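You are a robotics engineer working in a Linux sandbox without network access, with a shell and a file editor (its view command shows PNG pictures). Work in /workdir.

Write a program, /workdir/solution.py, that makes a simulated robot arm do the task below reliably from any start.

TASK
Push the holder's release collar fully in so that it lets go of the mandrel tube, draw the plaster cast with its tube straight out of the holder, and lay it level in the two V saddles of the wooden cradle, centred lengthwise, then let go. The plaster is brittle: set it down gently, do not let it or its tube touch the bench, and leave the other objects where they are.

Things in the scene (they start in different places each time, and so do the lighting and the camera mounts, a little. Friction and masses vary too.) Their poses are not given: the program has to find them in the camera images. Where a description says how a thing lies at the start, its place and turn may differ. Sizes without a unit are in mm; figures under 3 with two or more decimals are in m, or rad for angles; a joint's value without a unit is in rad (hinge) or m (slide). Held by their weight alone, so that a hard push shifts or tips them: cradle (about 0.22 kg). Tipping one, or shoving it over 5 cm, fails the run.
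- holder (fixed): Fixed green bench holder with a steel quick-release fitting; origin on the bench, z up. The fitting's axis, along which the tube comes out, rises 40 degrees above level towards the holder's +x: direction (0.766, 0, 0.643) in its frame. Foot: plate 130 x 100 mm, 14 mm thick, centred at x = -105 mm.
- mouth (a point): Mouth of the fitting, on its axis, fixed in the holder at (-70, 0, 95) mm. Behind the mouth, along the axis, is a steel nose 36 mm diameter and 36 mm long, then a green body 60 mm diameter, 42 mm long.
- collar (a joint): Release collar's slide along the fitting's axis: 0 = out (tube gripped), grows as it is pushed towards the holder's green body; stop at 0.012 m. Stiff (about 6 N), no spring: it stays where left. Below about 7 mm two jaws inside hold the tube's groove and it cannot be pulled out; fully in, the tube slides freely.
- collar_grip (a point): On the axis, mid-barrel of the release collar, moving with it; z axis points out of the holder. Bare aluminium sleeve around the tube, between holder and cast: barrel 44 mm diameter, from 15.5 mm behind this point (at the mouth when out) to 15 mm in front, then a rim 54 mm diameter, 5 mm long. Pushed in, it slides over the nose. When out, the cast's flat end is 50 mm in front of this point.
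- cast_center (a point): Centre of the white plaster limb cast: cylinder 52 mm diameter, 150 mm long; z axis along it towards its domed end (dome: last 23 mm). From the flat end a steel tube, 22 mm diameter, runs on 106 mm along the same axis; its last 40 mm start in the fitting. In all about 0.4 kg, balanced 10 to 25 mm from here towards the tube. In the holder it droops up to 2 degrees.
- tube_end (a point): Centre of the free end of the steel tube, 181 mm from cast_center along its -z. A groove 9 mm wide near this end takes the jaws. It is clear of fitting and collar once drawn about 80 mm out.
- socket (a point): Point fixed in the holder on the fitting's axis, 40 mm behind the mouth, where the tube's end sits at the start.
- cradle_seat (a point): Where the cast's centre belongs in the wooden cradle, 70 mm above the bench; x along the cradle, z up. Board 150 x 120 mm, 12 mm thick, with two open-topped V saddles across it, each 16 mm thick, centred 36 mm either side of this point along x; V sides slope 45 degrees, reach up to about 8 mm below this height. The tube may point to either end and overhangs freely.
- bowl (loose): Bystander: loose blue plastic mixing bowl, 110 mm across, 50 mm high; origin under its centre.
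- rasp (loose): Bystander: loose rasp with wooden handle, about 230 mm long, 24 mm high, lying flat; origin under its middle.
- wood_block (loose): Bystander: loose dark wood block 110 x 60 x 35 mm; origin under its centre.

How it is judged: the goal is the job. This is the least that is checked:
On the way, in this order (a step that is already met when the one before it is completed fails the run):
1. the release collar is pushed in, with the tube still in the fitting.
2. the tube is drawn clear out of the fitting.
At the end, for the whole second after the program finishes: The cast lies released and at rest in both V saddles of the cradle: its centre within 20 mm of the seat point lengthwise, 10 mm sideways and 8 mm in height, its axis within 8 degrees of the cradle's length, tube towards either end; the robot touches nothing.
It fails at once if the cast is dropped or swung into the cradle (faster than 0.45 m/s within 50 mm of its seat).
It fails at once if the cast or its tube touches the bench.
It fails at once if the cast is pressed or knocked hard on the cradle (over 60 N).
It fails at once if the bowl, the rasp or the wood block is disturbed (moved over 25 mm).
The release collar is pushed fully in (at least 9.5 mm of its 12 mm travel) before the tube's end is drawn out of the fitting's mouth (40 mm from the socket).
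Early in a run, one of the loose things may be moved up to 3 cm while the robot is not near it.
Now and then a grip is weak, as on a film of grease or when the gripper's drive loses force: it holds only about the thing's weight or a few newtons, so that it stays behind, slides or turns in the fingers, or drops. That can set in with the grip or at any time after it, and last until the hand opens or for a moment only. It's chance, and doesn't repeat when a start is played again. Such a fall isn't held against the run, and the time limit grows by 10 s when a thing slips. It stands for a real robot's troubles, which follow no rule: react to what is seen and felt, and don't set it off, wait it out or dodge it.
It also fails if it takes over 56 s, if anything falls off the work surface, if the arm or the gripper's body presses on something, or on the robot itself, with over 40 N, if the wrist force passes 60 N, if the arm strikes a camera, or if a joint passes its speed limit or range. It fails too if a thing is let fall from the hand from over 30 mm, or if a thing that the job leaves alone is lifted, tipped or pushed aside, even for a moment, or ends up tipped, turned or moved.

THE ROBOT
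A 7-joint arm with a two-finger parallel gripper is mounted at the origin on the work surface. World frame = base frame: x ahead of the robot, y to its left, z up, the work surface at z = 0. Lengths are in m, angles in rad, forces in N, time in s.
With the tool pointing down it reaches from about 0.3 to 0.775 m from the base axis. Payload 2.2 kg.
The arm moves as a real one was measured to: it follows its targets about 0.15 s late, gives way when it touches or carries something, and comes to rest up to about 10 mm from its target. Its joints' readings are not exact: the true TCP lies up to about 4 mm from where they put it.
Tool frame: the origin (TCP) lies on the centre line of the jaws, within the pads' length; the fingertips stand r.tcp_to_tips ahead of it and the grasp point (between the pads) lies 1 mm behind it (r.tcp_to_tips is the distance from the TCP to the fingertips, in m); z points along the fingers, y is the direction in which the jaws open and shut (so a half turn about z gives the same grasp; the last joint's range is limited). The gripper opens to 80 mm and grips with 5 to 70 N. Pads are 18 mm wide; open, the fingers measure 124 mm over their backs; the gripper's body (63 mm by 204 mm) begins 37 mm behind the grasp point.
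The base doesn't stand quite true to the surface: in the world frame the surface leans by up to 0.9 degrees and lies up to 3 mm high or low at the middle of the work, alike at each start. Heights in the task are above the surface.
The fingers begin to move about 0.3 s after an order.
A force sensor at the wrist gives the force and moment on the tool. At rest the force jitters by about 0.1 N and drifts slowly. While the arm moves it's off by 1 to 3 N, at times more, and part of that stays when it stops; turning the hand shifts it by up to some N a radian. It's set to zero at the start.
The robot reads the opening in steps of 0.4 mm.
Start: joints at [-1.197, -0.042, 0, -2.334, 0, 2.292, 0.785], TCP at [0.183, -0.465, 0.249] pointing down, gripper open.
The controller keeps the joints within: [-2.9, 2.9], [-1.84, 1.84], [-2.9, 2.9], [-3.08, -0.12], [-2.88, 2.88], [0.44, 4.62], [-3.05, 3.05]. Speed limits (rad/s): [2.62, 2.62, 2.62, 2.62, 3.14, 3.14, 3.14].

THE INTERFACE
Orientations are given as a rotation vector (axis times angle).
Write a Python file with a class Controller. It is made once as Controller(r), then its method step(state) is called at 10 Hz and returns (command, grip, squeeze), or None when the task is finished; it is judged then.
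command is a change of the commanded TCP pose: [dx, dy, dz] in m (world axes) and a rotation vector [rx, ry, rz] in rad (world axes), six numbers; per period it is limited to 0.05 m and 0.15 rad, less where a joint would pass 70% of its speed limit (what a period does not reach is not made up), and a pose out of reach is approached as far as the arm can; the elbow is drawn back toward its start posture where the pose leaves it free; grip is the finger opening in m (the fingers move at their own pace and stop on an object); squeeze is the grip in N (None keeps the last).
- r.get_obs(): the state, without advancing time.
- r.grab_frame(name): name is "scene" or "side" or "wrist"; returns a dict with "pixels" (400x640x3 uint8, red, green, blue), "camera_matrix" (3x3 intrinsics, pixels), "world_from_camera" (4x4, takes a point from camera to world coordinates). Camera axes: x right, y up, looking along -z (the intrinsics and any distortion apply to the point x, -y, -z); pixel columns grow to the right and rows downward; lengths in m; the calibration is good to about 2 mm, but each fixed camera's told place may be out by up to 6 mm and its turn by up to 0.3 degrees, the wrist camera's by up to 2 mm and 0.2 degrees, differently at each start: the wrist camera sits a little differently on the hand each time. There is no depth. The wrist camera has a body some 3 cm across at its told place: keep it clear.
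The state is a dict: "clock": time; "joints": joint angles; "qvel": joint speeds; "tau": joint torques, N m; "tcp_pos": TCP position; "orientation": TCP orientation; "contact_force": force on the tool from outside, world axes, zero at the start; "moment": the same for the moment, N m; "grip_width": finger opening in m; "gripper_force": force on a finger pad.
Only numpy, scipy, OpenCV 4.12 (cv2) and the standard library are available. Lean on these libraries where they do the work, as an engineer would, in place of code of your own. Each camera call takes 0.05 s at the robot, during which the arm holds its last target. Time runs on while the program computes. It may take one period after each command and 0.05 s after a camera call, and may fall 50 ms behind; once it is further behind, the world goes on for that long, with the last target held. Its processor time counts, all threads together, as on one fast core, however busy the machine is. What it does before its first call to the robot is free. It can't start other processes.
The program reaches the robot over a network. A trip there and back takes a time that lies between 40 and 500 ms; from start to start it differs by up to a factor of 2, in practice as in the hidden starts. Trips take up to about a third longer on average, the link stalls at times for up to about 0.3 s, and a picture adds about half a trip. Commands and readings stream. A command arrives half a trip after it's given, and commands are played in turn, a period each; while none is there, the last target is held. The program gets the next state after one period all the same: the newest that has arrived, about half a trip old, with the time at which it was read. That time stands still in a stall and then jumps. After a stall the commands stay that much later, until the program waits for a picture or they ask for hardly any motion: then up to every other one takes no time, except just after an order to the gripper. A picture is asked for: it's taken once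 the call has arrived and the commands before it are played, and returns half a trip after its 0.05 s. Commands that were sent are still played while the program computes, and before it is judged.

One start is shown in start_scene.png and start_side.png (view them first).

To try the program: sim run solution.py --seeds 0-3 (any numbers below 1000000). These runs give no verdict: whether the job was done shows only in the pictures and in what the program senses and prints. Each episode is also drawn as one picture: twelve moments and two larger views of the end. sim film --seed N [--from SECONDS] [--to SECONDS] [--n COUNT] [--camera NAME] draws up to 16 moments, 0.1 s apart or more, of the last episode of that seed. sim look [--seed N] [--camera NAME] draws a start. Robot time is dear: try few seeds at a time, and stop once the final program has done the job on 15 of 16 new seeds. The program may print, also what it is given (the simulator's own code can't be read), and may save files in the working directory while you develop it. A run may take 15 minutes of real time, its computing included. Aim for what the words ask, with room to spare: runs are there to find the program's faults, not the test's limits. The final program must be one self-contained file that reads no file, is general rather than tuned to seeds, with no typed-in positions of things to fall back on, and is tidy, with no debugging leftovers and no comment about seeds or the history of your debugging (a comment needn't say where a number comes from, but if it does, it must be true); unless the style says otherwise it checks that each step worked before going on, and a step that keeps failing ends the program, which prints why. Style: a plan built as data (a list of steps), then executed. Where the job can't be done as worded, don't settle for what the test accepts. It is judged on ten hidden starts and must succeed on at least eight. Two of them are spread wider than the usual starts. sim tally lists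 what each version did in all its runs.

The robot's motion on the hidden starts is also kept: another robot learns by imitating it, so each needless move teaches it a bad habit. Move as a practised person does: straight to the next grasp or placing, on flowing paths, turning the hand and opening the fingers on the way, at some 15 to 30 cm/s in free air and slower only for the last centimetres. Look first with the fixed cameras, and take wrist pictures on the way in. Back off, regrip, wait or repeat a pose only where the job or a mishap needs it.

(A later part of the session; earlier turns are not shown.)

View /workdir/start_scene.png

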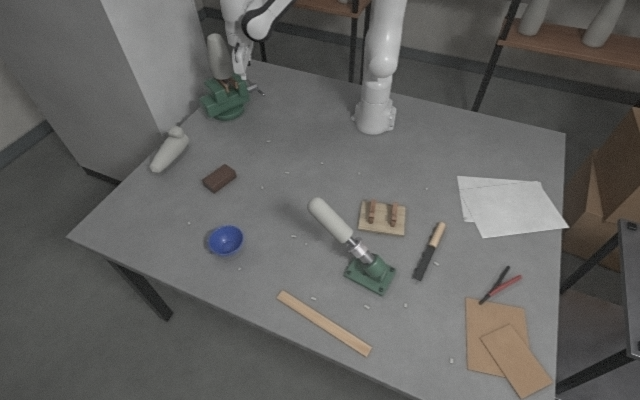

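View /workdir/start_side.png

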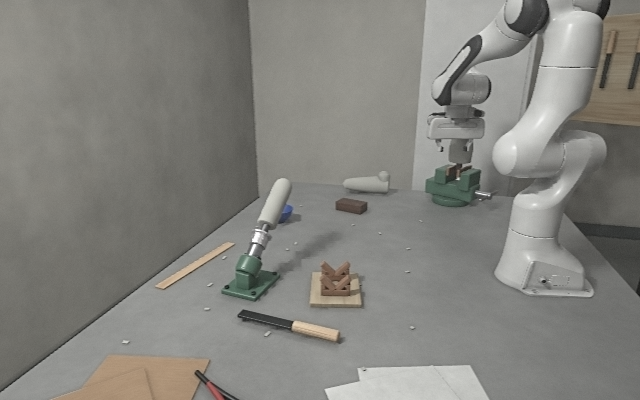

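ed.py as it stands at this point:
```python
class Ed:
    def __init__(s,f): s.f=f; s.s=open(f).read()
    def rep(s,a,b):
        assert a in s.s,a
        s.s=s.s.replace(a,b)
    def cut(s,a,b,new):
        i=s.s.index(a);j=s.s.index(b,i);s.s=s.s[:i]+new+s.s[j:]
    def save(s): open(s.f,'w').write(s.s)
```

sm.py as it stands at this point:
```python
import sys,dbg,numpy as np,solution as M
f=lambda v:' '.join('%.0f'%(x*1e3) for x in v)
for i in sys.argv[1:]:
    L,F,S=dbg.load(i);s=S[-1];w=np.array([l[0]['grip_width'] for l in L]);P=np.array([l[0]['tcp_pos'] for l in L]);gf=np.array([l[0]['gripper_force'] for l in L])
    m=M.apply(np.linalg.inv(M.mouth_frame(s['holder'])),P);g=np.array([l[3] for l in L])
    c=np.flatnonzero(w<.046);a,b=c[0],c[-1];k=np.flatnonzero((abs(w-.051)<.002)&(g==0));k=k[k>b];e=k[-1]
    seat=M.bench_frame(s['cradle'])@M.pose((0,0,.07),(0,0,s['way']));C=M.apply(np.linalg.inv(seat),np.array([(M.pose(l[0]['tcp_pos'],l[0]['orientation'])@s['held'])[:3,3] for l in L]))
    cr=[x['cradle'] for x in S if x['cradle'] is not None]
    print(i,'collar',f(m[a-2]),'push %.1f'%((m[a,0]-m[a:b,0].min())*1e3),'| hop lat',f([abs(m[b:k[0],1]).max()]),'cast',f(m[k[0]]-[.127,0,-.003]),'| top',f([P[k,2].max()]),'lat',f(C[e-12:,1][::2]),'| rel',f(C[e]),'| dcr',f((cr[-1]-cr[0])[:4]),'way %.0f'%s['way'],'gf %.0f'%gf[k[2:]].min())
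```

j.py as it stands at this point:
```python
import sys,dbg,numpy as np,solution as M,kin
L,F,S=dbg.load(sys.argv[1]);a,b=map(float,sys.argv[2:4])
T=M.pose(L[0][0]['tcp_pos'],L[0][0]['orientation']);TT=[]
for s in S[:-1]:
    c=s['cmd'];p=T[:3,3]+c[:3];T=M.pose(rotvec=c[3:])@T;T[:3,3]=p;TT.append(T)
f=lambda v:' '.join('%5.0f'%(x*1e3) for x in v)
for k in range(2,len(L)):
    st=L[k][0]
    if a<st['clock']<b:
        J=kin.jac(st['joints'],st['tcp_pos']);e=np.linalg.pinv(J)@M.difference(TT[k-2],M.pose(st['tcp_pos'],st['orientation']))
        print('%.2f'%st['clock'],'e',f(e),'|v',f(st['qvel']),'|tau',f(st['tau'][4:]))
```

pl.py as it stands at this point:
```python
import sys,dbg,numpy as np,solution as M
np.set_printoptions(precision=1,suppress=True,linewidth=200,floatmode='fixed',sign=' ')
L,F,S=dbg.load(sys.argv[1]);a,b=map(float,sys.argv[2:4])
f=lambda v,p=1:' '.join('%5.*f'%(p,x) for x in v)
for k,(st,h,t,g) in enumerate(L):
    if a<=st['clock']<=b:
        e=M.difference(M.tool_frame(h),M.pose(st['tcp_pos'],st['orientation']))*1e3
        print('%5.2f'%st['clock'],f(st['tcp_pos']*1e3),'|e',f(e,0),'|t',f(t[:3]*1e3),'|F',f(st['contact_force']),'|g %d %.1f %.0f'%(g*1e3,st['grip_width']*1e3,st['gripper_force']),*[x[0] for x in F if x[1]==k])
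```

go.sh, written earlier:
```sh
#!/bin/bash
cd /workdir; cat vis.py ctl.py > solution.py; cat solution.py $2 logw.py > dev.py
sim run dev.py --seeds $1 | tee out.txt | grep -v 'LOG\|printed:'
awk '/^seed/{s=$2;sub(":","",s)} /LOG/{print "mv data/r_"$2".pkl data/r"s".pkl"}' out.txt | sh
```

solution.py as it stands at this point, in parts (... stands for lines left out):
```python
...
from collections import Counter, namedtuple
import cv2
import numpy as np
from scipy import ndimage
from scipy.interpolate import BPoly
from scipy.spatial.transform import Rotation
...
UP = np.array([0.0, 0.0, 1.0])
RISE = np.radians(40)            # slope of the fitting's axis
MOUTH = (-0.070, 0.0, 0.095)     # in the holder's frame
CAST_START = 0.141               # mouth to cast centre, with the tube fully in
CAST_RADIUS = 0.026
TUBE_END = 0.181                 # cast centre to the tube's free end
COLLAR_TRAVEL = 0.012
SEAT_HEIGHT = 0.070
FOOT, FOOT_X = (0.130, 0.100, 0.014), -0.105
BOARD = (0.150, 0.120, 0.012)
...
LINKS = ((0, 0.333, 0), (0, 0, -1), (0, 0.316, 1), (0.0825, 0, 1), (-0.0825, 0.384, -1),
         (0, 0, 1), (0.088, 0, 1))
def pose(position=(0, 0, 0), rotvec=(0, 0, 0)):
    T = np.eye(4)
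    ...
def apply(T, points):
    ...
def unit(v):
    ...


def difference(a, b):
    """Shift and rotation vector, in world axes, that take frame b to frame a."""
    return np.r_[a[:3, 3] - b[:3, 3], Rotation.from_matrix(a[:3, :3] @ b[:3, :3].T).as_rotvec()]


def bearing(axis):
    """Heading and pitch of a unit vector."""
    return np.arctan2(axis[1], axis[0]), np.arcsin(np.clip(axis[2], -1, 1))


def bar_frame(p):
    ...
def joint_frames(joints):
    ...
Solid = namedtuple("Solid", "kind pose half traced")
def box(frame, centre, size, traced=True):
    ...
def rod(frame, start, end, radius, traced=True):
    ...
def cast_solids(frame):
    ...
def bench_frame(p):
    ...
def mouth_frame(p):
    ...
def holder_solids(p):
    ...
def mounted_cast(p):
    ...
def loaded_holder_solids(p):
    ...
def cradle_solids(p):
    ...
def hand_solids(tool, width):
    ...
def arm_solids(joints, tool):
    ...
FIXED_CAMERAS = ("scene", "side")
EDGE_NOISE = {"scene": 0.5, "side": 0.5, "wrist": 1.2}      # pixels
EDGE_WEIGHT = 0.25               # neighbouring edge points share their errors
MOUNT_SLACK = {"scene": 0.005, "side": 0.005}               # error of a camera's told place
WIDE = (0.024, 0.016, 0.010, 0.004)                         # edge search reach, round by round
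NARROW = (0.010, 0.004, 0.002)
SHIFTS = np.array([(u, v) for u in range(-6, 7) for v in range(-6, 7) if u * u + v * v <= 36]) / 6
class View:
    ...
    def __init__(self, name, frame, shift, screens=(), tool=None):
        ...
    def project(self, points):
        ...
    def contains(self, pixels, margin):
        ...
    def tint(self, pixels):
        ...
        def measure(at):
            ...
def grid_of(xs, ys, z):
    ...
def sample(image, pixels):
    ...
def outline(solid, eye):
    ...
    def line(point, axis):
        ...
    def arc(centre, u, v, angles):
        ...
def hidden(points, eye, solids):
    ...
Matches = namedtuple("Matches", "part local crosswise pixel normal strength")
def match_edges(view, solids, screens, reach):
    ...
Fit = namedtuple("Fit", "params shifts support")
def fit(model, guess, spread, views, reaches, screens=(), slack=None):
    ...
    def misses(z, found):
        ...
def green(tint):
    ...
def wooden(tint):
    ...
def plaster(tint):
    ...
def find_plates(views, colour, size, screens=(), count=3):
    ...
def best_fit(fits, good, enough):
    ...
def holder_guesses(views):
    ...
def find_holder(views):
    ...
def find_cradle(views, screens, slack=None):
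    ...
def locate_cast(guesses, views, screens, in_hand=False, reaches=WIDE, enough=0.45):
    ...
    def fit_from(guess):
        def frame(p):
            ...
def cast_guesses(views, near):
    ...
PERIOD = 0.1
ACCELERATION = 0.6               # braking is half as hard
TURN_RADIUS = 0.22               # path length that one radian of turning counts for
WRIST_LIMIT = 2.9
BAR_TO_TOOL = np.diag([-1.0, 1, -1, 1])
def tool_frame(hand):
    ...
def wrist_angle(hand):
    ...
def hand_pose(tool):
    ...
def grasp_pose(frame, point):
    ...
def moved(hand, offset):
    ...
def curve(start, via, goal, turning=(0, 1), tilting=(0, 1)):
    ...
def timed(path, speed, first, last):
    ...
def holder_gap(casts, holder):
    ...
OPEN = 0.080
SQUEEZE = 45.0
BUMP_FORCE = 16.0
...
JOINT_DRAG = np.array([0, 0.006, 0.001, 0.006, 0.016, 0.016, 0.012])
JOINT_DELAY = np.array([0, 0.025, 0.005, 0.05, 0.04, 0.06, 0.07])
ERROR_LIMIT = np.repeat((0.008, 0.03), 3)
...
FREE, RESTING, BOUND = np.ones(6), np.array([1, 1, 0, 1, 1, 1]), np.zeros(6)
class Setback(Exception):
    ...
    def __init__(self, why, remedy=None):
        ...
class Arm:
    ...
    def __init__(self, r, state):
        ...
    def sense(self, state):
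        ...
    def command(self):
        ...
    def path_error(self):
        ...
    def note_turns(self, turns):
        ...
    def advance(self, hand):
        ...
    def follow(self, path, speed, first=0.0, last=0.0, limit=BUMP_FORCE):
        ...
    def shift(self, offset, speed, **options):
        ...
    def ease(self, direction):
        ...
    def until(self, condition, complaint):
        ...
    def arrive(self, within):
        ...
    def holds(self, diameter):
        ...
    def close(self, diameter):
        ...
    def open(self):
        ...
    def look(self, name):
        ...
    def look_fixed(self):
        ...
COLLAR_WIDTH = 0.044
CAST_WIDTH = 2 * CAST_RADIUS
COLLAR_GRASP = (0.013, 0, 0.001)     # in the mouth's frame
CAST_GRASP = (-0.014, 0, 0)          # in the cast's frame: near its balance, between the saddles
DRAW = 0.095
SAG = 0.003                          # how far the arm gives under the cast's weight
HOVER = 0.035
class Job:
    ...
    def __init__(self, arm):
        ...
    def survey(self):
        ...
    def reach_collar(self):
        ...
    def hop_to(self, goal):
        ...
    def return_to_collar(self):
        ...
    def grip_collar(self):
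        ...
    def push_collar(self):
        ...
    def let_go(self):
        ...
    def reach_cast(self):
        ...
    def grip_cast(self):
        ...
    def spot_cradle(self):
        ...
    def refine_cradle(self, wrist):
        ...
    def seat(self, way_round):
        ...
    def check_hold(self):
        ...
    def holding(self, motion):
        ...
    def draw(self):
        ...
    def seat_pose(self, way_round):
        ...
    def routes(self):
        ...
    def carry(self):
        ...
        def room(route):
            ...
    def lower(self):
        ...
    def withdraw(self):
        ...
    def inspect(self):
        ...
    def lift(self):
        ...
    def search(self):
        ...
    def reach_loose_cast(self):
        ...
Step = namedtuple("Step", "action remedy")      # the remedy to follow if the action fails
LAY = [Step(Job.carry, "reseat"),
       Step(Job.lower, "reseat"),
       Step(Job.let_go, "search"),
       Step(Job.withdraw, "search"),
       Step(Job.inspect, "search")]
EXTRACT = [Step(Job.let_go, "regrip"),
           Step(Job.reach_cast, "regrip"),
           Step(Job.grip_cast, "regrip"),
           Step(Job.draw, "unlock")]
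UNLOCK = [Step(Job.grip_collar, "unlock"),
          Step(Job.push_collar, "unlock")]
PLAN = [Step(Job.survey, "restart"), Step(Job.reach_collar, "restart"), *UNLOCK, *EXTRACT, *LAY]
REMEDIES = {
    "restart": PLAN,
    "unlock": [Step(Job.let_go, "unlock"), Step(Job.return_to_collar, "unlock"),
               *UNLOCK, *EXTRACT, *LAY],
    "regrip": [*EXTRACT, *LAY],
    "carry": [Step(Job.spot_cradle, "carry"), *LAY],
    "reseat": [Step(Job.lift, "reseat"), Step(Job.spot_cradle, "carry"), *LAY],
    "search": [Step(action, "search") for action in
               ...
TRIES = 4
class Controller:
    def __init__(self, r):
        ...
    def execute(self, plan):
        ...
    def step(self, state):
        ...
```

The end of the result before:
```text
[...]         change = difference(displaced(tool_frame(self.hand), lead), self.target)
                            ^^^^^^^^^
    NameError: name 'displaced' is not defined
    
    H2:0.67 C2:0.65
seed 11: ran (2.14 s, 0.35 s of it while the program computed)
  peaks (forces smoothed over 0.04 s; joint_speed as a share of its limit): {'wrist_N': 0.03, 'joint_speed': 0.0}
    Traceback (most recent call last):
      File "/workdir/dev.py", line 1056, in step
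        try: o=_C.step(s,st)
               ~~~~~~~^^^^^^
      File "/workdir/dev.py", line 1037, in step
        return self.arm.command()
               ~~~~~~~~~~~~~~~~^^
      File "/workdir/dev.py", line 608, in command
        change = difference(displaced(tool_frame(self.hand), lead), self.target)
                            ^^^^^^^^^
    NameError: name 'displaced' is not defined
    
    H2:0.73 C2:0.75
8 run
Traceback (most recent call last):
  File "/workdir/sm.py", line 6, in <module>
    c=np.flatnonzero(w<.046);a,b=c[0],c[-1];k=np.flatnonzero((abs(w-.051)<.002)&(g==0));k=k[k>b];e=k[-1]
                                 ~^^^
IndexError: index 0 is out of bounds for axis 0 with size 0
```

```bash
cd /workdir; python3 - <<'E'
from ed import Ed
e=Ed('vis.py');e.rep("def bearing",'''def displaced(frame, change):
    """The frame after a shift and a rotation in world axes."""
    result = pose(rotvec=change[3:]) @ frame
    result[:3, 3] = frame[:3, 3] + change[:3]
    return result


def bearing''');e.save()
E
cat > lint.py <<'E'
import ast,builtins,sys
t=ast.parse(open('solution.py').read());N=list(ast.walk(t))
d={n.id for n in N if isinstance(n,ast.Name) and isinstance(n.ctx,ast.Store)}|{n.name for n in N if isinstance(n,(ast.FunctionDef,ast.ClassDef,ast.ExceptHandler))}|{n.arg for n in N if isinstance(n,ast.arg)}|{n.asname or n.name for n in N if isinstance(n,ast.alias)}
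u={n.id for n in N if isinstance(n,ast.Name) and isinstance(n.ctx,ast.Load)};at={n.attr for n in N if isinstance(n,ast.Attribute)}
bad=u-d-set(dir(builtins));un=d-u-at-{'Controller','__init__','_'}
if un: print('unused',un)
import solution
if bad: print(bad);sys.exit(1)
E
sed -i 's/^sim run/python3 lint.py || exit 1\nsim run/; s/LOG\\|printed:/LOG\\|printed:\\|drawn/' go.sh; sed -i "s/drawn'\$/drawn' | sed 's\/(forces smoothed.*limit)\/\/'/" go.sh
./go.sh 4-11; python3 sm.py 4 5 6 7 8 9 10 11
```

```text
unused {None}
seed 4: ran (17.22 s, 0.5 s of it while the program computed)
  peaks : {'wrist_N': 23.65, 'joint_speed': 0.45}
    The cast is in the cradle, [-0.2 -0.1  1.7] mm off its seat and 1.0 degrees askew.
    H2:0.74 C2:0.66 H1:0.71 H3:0.73 C3:0.61 P1:0.88 P1:0.86 C1:0.75 P1:0.86 C1:0.75
seed 5: ran (17.13 s, 0.53 s of it while the program computed)
  peaks : {'wrist_N': 12.45, 'joint_speed': 0.24}
    The cast is in the cradle, [-0.3 -0.2  2.3] mm off its seat and 1.5 degrees askew.
    H2:0.74 C2:0.67 H1:0.71 H3:0.74 C3:0.64 P1:0.81 P1:0.86 C1:0.75 P1:0.86 C1:0.79
seed 6: ran (18.94 s, 0.51 s of it while the program computed)
  peaks : {'wrist_N': 20.5, 'joint_speed': 0.28}
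    The cast is in the cradle, [-0.8  0.3  1.9] mm off its seat and 0.5 degrees askew.
    H2:0.65 C2:0.63 H1:0.67 H3:0.67 C3:0.64 P1:0.90 P1:0.86 C1:0.93 P1:0.95 C1:0.84
seed 7: ran (16.65 s, 0.5 s of it while the program computed)
  peaks : {'wrist_N': 13.99, 'joint_speed': 0.31}
    The cast is in the cradle, [-1.4  0.   0.9] mm off its seat and 0.8 degrees askew.
    H2:0.63 C2:0.63 H1:0.76 H3:0.69 C3:0.70 P1:0.81 P1:0.86 C1:0.80 P1:0.90 C1:0.81
seed 8: ran (17.34 s, 0.53 s of it while the program computed)
  peaks : {'wrist_N': 23.39, 'joint_speed': 0.42}
    The cast is in the cradle, [ 0.1 -0.2  2. ] mm off its seat and 1.0 degrees askew.
    H2:0.72 C2:0.72 H1:0.65 H3:0.73 C3:0.68 P1:0.86 P1:0.86 C1:0.75 P1:0.86 C1:0.75
seed 9: ran (16.48 s, 0.5 s of it while the program computed)
  peaks : {'wrist_N': 16.26, 'joint_speed': 0.69}
    The cast is in the cradle, [-1.8  0.1  2.3] mm off its seat and 0.7 degrees askew.
    H2:0.59 C2:0.70 H1:0.74 H3:0.64 C3:0.76 P1:0.82 P1:0.86 C1:0.75 P1:0.95 C1:0.77
seed 10: ran (18.42 s, 0.56 s of it while the program computed)
  peaks : {'wrist_N': 19.58, 'joint_speed': 0.46}
    The cast is in the cradle, [0.5 0.2 1.7] mm off its seat and 1.2 degrees askew.
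    H2:0.68 C2:0.64 H1:0.76 H3:0.70 C3:0.73 P1:0.86 P1:0.86 C1:0.83 P1:0.86 C1:0.73
seed 11: ran (16.94 s, 0.55 s of it while the program computed)
  peaks : {'wrist_N': 18.86, 'joint_speed': 0.37}
    The cast is in the cradle, [-1.1 -0.2  1.3] mm off its seat and 0.6 degrees askew.
    H2:0.74 C2:0.72 H1:0.69 H3:0.76 C3:0.74 P1:0.84 P1:0.86 C1:0.75 P1:0.95 C1:0.69
8 run
4 collar 14 -0 3 push 13.0 | hop lat 6 cast -0 1 0 | top 233 lat -5 -4 -5 -4 -1 0 -0 -0 0 1 1 2 -1 -0 | rel 0 -0 2 | dcr 24 -6 -1 -0 way 3 gf 45
5 collar 12 1 3 push 12.3 | hop lat 6 cast -2 2 -0 | top 287 lat -5 -4 -2 -2 -3 -2 -0 -0 -0 0 1 3 1 1 | rel -0 -0 2 | dcr -21 14 0 -11 way 3 gf 45
6 collar 14 2 3 push 13.1 | hop lat 7 cast -1 0 -2 | top 276 lat -3 -3 -3 -5 -4 -2 -0 0 0 0 -0 -0 -0 -2 -2 | rel 1 -0 3 | dcr 30 -4 0 -1 way 3 gf 45
7 collar 13 1 3 push 12.5 | hop lat 4 cast -2 3 -0 | top 297 lat -4 -2 -1 -2 -3 -1 -0 -0 0 1 2 2 2 | rel -1 -0 3 | dcr -10 -13 -1 8 way 3 gf 45
8 collar 13 1 3 push 13.1 | hop lat 6 cast -0 3 0 | top 236 lat -5 -3 -5 -4 -1 1 0 -0 -0 0 1 1 -2 -1 | rel 1 0 3 | dcr 17 12 2 4 way 3 gf 45
9 collar 14 1 2 push 12.2 | hop lat 5 cast -1 2 -0 | top 233 lat -7 -2 -1 -3 -2 -0 -1 -1 0 1 3 3 0 -0 | rel -3 -1 3 | dcr 23 -0 4 10 way 3 gf 45
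10 collar 10 2 5 push 13.1 | hop lat 7 cast -2 -2 1 | top 237 lat -9 -7 -2 0 1 2 0 1 1 1 1 1 -1 0 | rel 1 0 3 | dcr 6 -29 1 -10 way 3 gf 45
11 collar 11 0 -1 push 12.4 | hop lat 8 cast 0 0 2 | top 237 lat -3 -4 -5 -4 -0 0 -1 -1 -0 -0 1 1 -1 -1 | rel -1 -1 2 | dcr -9 26 -2 1 way 3 gf 45
```

```bash
cd /workdir; cat > jm.py <<'E'
import sys,dbg,numpy as np
np.set_printoptions(precision=2,suppress=True,linewidth=200)
lo=np.array([-2.9,-1.84,-2.9,-3.08,-2.88,.44,-3.05]);hi=np.array([2.9,1.84,2.9,-.12,2.88,4.62,3.05])
for i in sys.argv[1:]:
    L,F,S=dbg.load(i);q=np.array([l[0]['joints'] for l in L]);v=abs(np.array([l[0]['qvel'] for l in L]));t=np.array([l[0]['clock'] for l in L]);f=np.linalg.norm([l[0]['contact_force'] for l in L],axis=1)
    k,j=np.unravel_index(v.argmax(),v.shape);g=np.array([l[3] for l in L])
    print(i,np.minimum(q-lo,hi-q).min(0),'vmax j%d %.2f@%.1f'%(j+1,v.max(),t[k]),'F %.0f@%.1f'%(f.max(),t[f.argmax()]),'grip',t[1:][np.diff(g)!=0],'pics',np.array([x[3]['clock'] for x in F])[[2,3,6,7,8,-1]])
E
python3 jm.py 2 4 5 6 7 8 9 10 11; python3 j.py 9 0.5 4.5 | cut -d'|' -f2 | head -40; python3 pl.py 10 4.5 8.5 | tr -s ' '
```

```text
2 [1.7  1.19 2.42 0.57 2.06 1.21 0.52] vmax j7 1.39@14.9 F 19@7.6 grip [ 4.43  5.42  7.42  9.12 16.94] pics [ 0.72  4.63  9.89 11.84 15.65 18.79]
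4 [1.7  1.1  2.45 0.61 2.1  1.17 2.1 ] vmax j5 1.38@12.2 F 22@7.6 grip [ 4.29  5.38  7.47  9.18 14.35] pics [ 0.66  4.62  9.9  11.32 12.95 15.87]
5 [1.7  1.06 2.47 0.66 2.12 1.25 2.15] vmax j5 0.75@3.6 F 13@6.7 grip [ 3.97  4.94  6.65  8.35 14.32] pics [ 0.72  4.19  8.94 10.45 13.02 15.79]
6 [1.7  1.25 2.48 0.61 1.91 1.27 2.1 ] vmax j5 0.86@13.3 F 23@7.9 grip [ 4.42  5.58  7.7   9.4  15.63] pics [ 0.68  4.83 10.15 11.68 14.24 17.59]
7 [1.7  1.06 2.38 0.51 2.3  1.19 2.13] vmax j5 0.84@3.5 F 15@6.6 grip [ 3.92  4.9   6.59  8.2  13.94] pics [ 0.49  4.14  8.72 10.19 12.74 15.32]
8 [1.7  1.21 2.45 0.47 2.1  1.21 2.12] vmax j5 1.32@12.3 F 20@7.6 grip [ 4.16  5.35  7.44  9.15 14.49] pics [ 0.62  4.57  9.82 11.48 13.09 15.99]
9 [1.7  1.28 2.36 0.46 2.17 1.23 1.85] vmax j7 2.15@11.7 F 16@7.2 grip [ 4.25  5.18  7.09  8.79 13.67] pics [ 0.54  4.43  9.38 10.88 12.47 15.15]
10 [1.7  1.09 2.44 0.58 2.07 1.16 1.89] vmax j7 1.44@13.4 F 21@8.4 grip [ 4.38  5.68  7.98 10.07 15.56] pics [ 0.64  4.71 10.99 12.42 14.14 17.08]
11 [1.7  0.77 2.48 0.64 2.29 0.93 2.06] vmax j7 1.16@11.6 F 17@7.0 grip [ 3.72  4.92  6.92  8.62 13.9 ] pics [ 0.54  4.16  9.21 10.72 12.4  15.61]
v    -3    -1     5   -18     1     3     1 
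v    26   -55    56  -136    -0    -3   121 
v    96  -220   118  -243     2  -111   239 
v   168  -422   173  -348    23  -191   315 
v   234  -621   221  -416   118  -261   287 
v   288  -747   229  -441   170  -314   193 
v   326  -764   218  -436   176  -335    91 
v   372  -666   204  -379   172  -369    -0 
v   455  -505   194  -261   147  -389     2 
v   503  -384   187  -145   148  -408   -68 
v   525  -298   182   -46   139  -433  -144 
v   556  -238   185     1   125  -412  -205 
v   593  -179   186    21   109  -369  -254 
v   621   -85   193   127    68  -346  -290 
v   627     5   196   245    26  -342  -328 
v   622    44   230   264     5  -349  -390 
v   599   213   264   276     1  -281  -440 
v   567   347   268   344  -111  -226  -450 
v   539   461   246   423  -230  -196  -443 
v   517   521   239   459  -304  -184  -428 
v   470   531   229   457  -363  -168  -386 
v   450   543   234   453  -424  -154  -404 
v   454   565   243   452  -501  -132  -403 
v   454   576   235   436  -568  -109  -401 
v   452   580   209   404  -636   -78  -402 
v   458   579   178   369  -699    -5  -397 
v   470   587   143   357  -769     1  -373 
v   497   602    89   332  -825    11  -345 
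v   518   612    31   233  -832   147  -290 
v   482   624     2   142  -797   230  -161 
v   434   604   -53    92  -654   218     0 
v   411   515  -222    50  -383   181     6 
v   343   401  -297    57  -189   186    81 
v   283   274  -304    54   -52   178    60 
 4.80 610.1 161.5 169.0 |e 4 -6 -23 -7 3 0 |t 1.7 1.3 1.7 |F 1.1 -0.8 -0.4 |g 69 80.1 0
 4.80 610.1 161.5 169.0 |e 4 -8 -37 -7 3 0 |t 2.0 1.2 1.7 |F 1.1 -0.8 -0.4 |g 69 80.1 0
 5.09 612.4 162.5 170.9 |e 1 -10 -51 -7 9 0 |t 2.2 1.1 1.8 |F 1.3 -0.8 0.2 |g 69 80.1 0
 5.19 612.4 162.3 170.9 |e 1 -10 -59 -7 9 1 |t 2.3 0.9 1.7 |F 0.9 -0.4 0.1 |g 69 80.1 0
 5.28 612.3 161.4 168.4 |e 2 -9 -62 -7 7 3 |t 2.5 0.6 1.3 |F 0.7 -1.1 1.7 |g 69 80.1 0
 5.38 613.1 158.1 156.6 |e 1 -6 -52 -7 2 2 |t 2.6 0.3 0.7 |F 2.2 -0.8 0.7 |g 69 80.1 0
 5.49 614.4 152.8 136.4 |e -1 -0 -32 -5 -6 -3 |t 2.6 0.2 0.1 |F 1.9 -0.2 -0.8 |g 69 75.2 0
 5.54 614.7 150.7 127.3 |e -1 2 -23 -3 -8 -5 |t 2.6 0.2 -0.3 |F 1.7 -1.0 -1.1 |g 69 71.8 0
 5.68 614.8 147.4 109.0 |e -1 5 -5 6 -11 -10 |t 2.5 0.5 -0.5 |F 1.6 -1.3 -0.5 |g 0 69.9 0
 5.78 614.6 147.3 102.3 |e -1 5 2 9 -11 -14 |t 2.5 0.9 -0.4 |F 1.6 -0.5 -0.6 |g 0 69.9 0
 5.89 613.4 148.2 97.8 |e 0 4 6 4 -13 -8 |t 2.5 1.2 -0.1 |F 1.5 -0.4 -0.5 |g 0 69.9 0
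 5.97 612.8 149.3 96.6 |e 1 3 8 0 -12 -3 |t 2.5 1.5 0.4 |F 1.0 -0.7 0.3 |g 0 69.9 0
 6.08 613.1 151.5 96.9 |e 1 1 7 -3 -8 -0 |t 2.6 1.7 0.9 |F 0.9 -0.6 0.4 |g 0 69.9 0
 6.19 613.5 154.4 98.1 |e 0 -2 6 -5 -3 4 |t 2.6 1.7 1.4 |F 0.6 -1.7 -0.3 |g 0 69.9 0
 6.28 613.8 156.6 99.6 |e 0 -4 5 -7 1 8 |t 2.6 1.4 1.9 |F 1.5 -1.3 -0.4 |g 0 69.9 0
 6.38 614.3 157.7 102.0 |e -0 -5 2 -8 6 13 |t 2.6 1.1 2.2 |F 1.3 -1.0 -0.2 |g 0 65.8 0
 6.49 615.2 157.6 105.3 |e -1 -5 -1 -8 9 15 |t 2.6 1.0 2.3 |F 1.0 -0.9 0.1 |g 0 55.9 0
 6.58 616.0 156.9 107.7 |e -2 -4 -3 -6 11 15 |t 2.6 0.9 2.3 |F 0.9 -0.4 -0.0 |g 0 46.9 0
 6.68 614.9 156.9 107.6 |e -1 -2 -5 -7 6 15 |t 2.6 0.9 2.3 |F 1.6 -0.4 -3.6 |g 0 43.8 45
 6.77 614.9 156.8 107.5 |e -1 0 -7 -8 5 14 |t 2.6 0.9 2.3 |F 0.4 1.9 -1.1 |g 0 43.8 45
 6.88 614.9 156.7 107.5 |e -1 3 -9 -7 4 13 |t 2.6 0.9 2.3 |F -0.1 3.4 0.3 |g 0 43.8 45
 6.94 614.9 156.7 107.5 |e -2 5 -11 -7 4 13 |t 2.6 0.9 2.3 |F 0.5 2.7 0.5 |g 0 43.8 45
 7.08 614.9 156.8 107.5 |e -2 7 -13 -8 5 14 |t 2.6 0.9 2.3 |F 0.7 1.6 0.4 |g 0 43.8 45
 7.18 614.8 156.9 107.4 |e -2 9 -15 -9 5 14 |t 2.6 0.9 2.3 |F 1.3 0.6 3.3 |g 0 43.8 45
 7.28 614.8 157.0 107.3 |e -2 11 -17 -7 6 14 |t 2.6 0.9 2.3 |F 1.8 -1.2 4.4 |g 0 43.8 45
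 7.39 614.7 157.1 107.3 |e -2 14 -19 -4 7 14 |t 2.6 0.9 2.3 |F 2.5 -2.5 6.0 |g 0 43.8 45
 7.48 614.7 157.4 107.0 |e -2 16 -20 -2 8 13 |t 2.6 0.9 2.3 |F 3.2 -2.9 6.5 |g 0 43.8 45
 7.58 614.6 158.7 106.0 |e -2 17 -21 -2 8 13 |t 2.6 0.9 2.3 |F 3.3 -3.1 6.7 |g 0 43.8 45
 7.69 614.5 160.9 104.1 |e -2 17 -21 -2 8 13 |t 2.6 0.9 2.3 |F 4.1 -4.1 7.0 |g 0 43.8 45
 7.78 614.4 162.9 102.5 |e -2 17 -22 -2 9 13 |t 2.6 0.9 2.3 |F 4.2 -3.6 7.2 |g 0 43.8 45
 7.88 614.3 165.4 100.3 |e -2 17 -21 -1 9 13 |t 2.6 0.9 2.3 |F 3.5 -3.7 7.1 |g 0 43.8 45
 7.98 614.3 166.5 99.5 |e -1 -4 -4 1 9 13 |t 2.6 1.6 1.7 |F 1.0 -6.3 9.5 |g 80 43.8 45
 8.09 614.3 166.6 99.4 |e -1 -4 -4 3 8 13 |t 2.6 1.6 1.7 |F 1.5 -7.2 11.5 |g 80 43.8 45
 8.19 614.3 166.7 99.4 |e -1 -4 -4 5 9 13 |t 2.6 1.6 1.7 |F 0.4 -8.9 13.5 |g 80 43.8 45
 8.28 614.2 166.8 99.3 |e -1 -4 -4 7 9 13 |t 2.6 1.6 1.7 |F -0.0 -10.6 15.5 |g 80 43.8 45
 8.38 614.2 167.0 99.2 |e -1 -4 -4 9 9 13 |t 2.6 1.6 1.7 |F -0.4 -11.8 17.1 |g 80 43.8 45
 8.48 614.4 166.1 99.6 |e -1 -3 -4 9 7 14 |t 2.6 1.6 1.7 |F -0.9 0.9 9.1 |g 80 43.8 45
```

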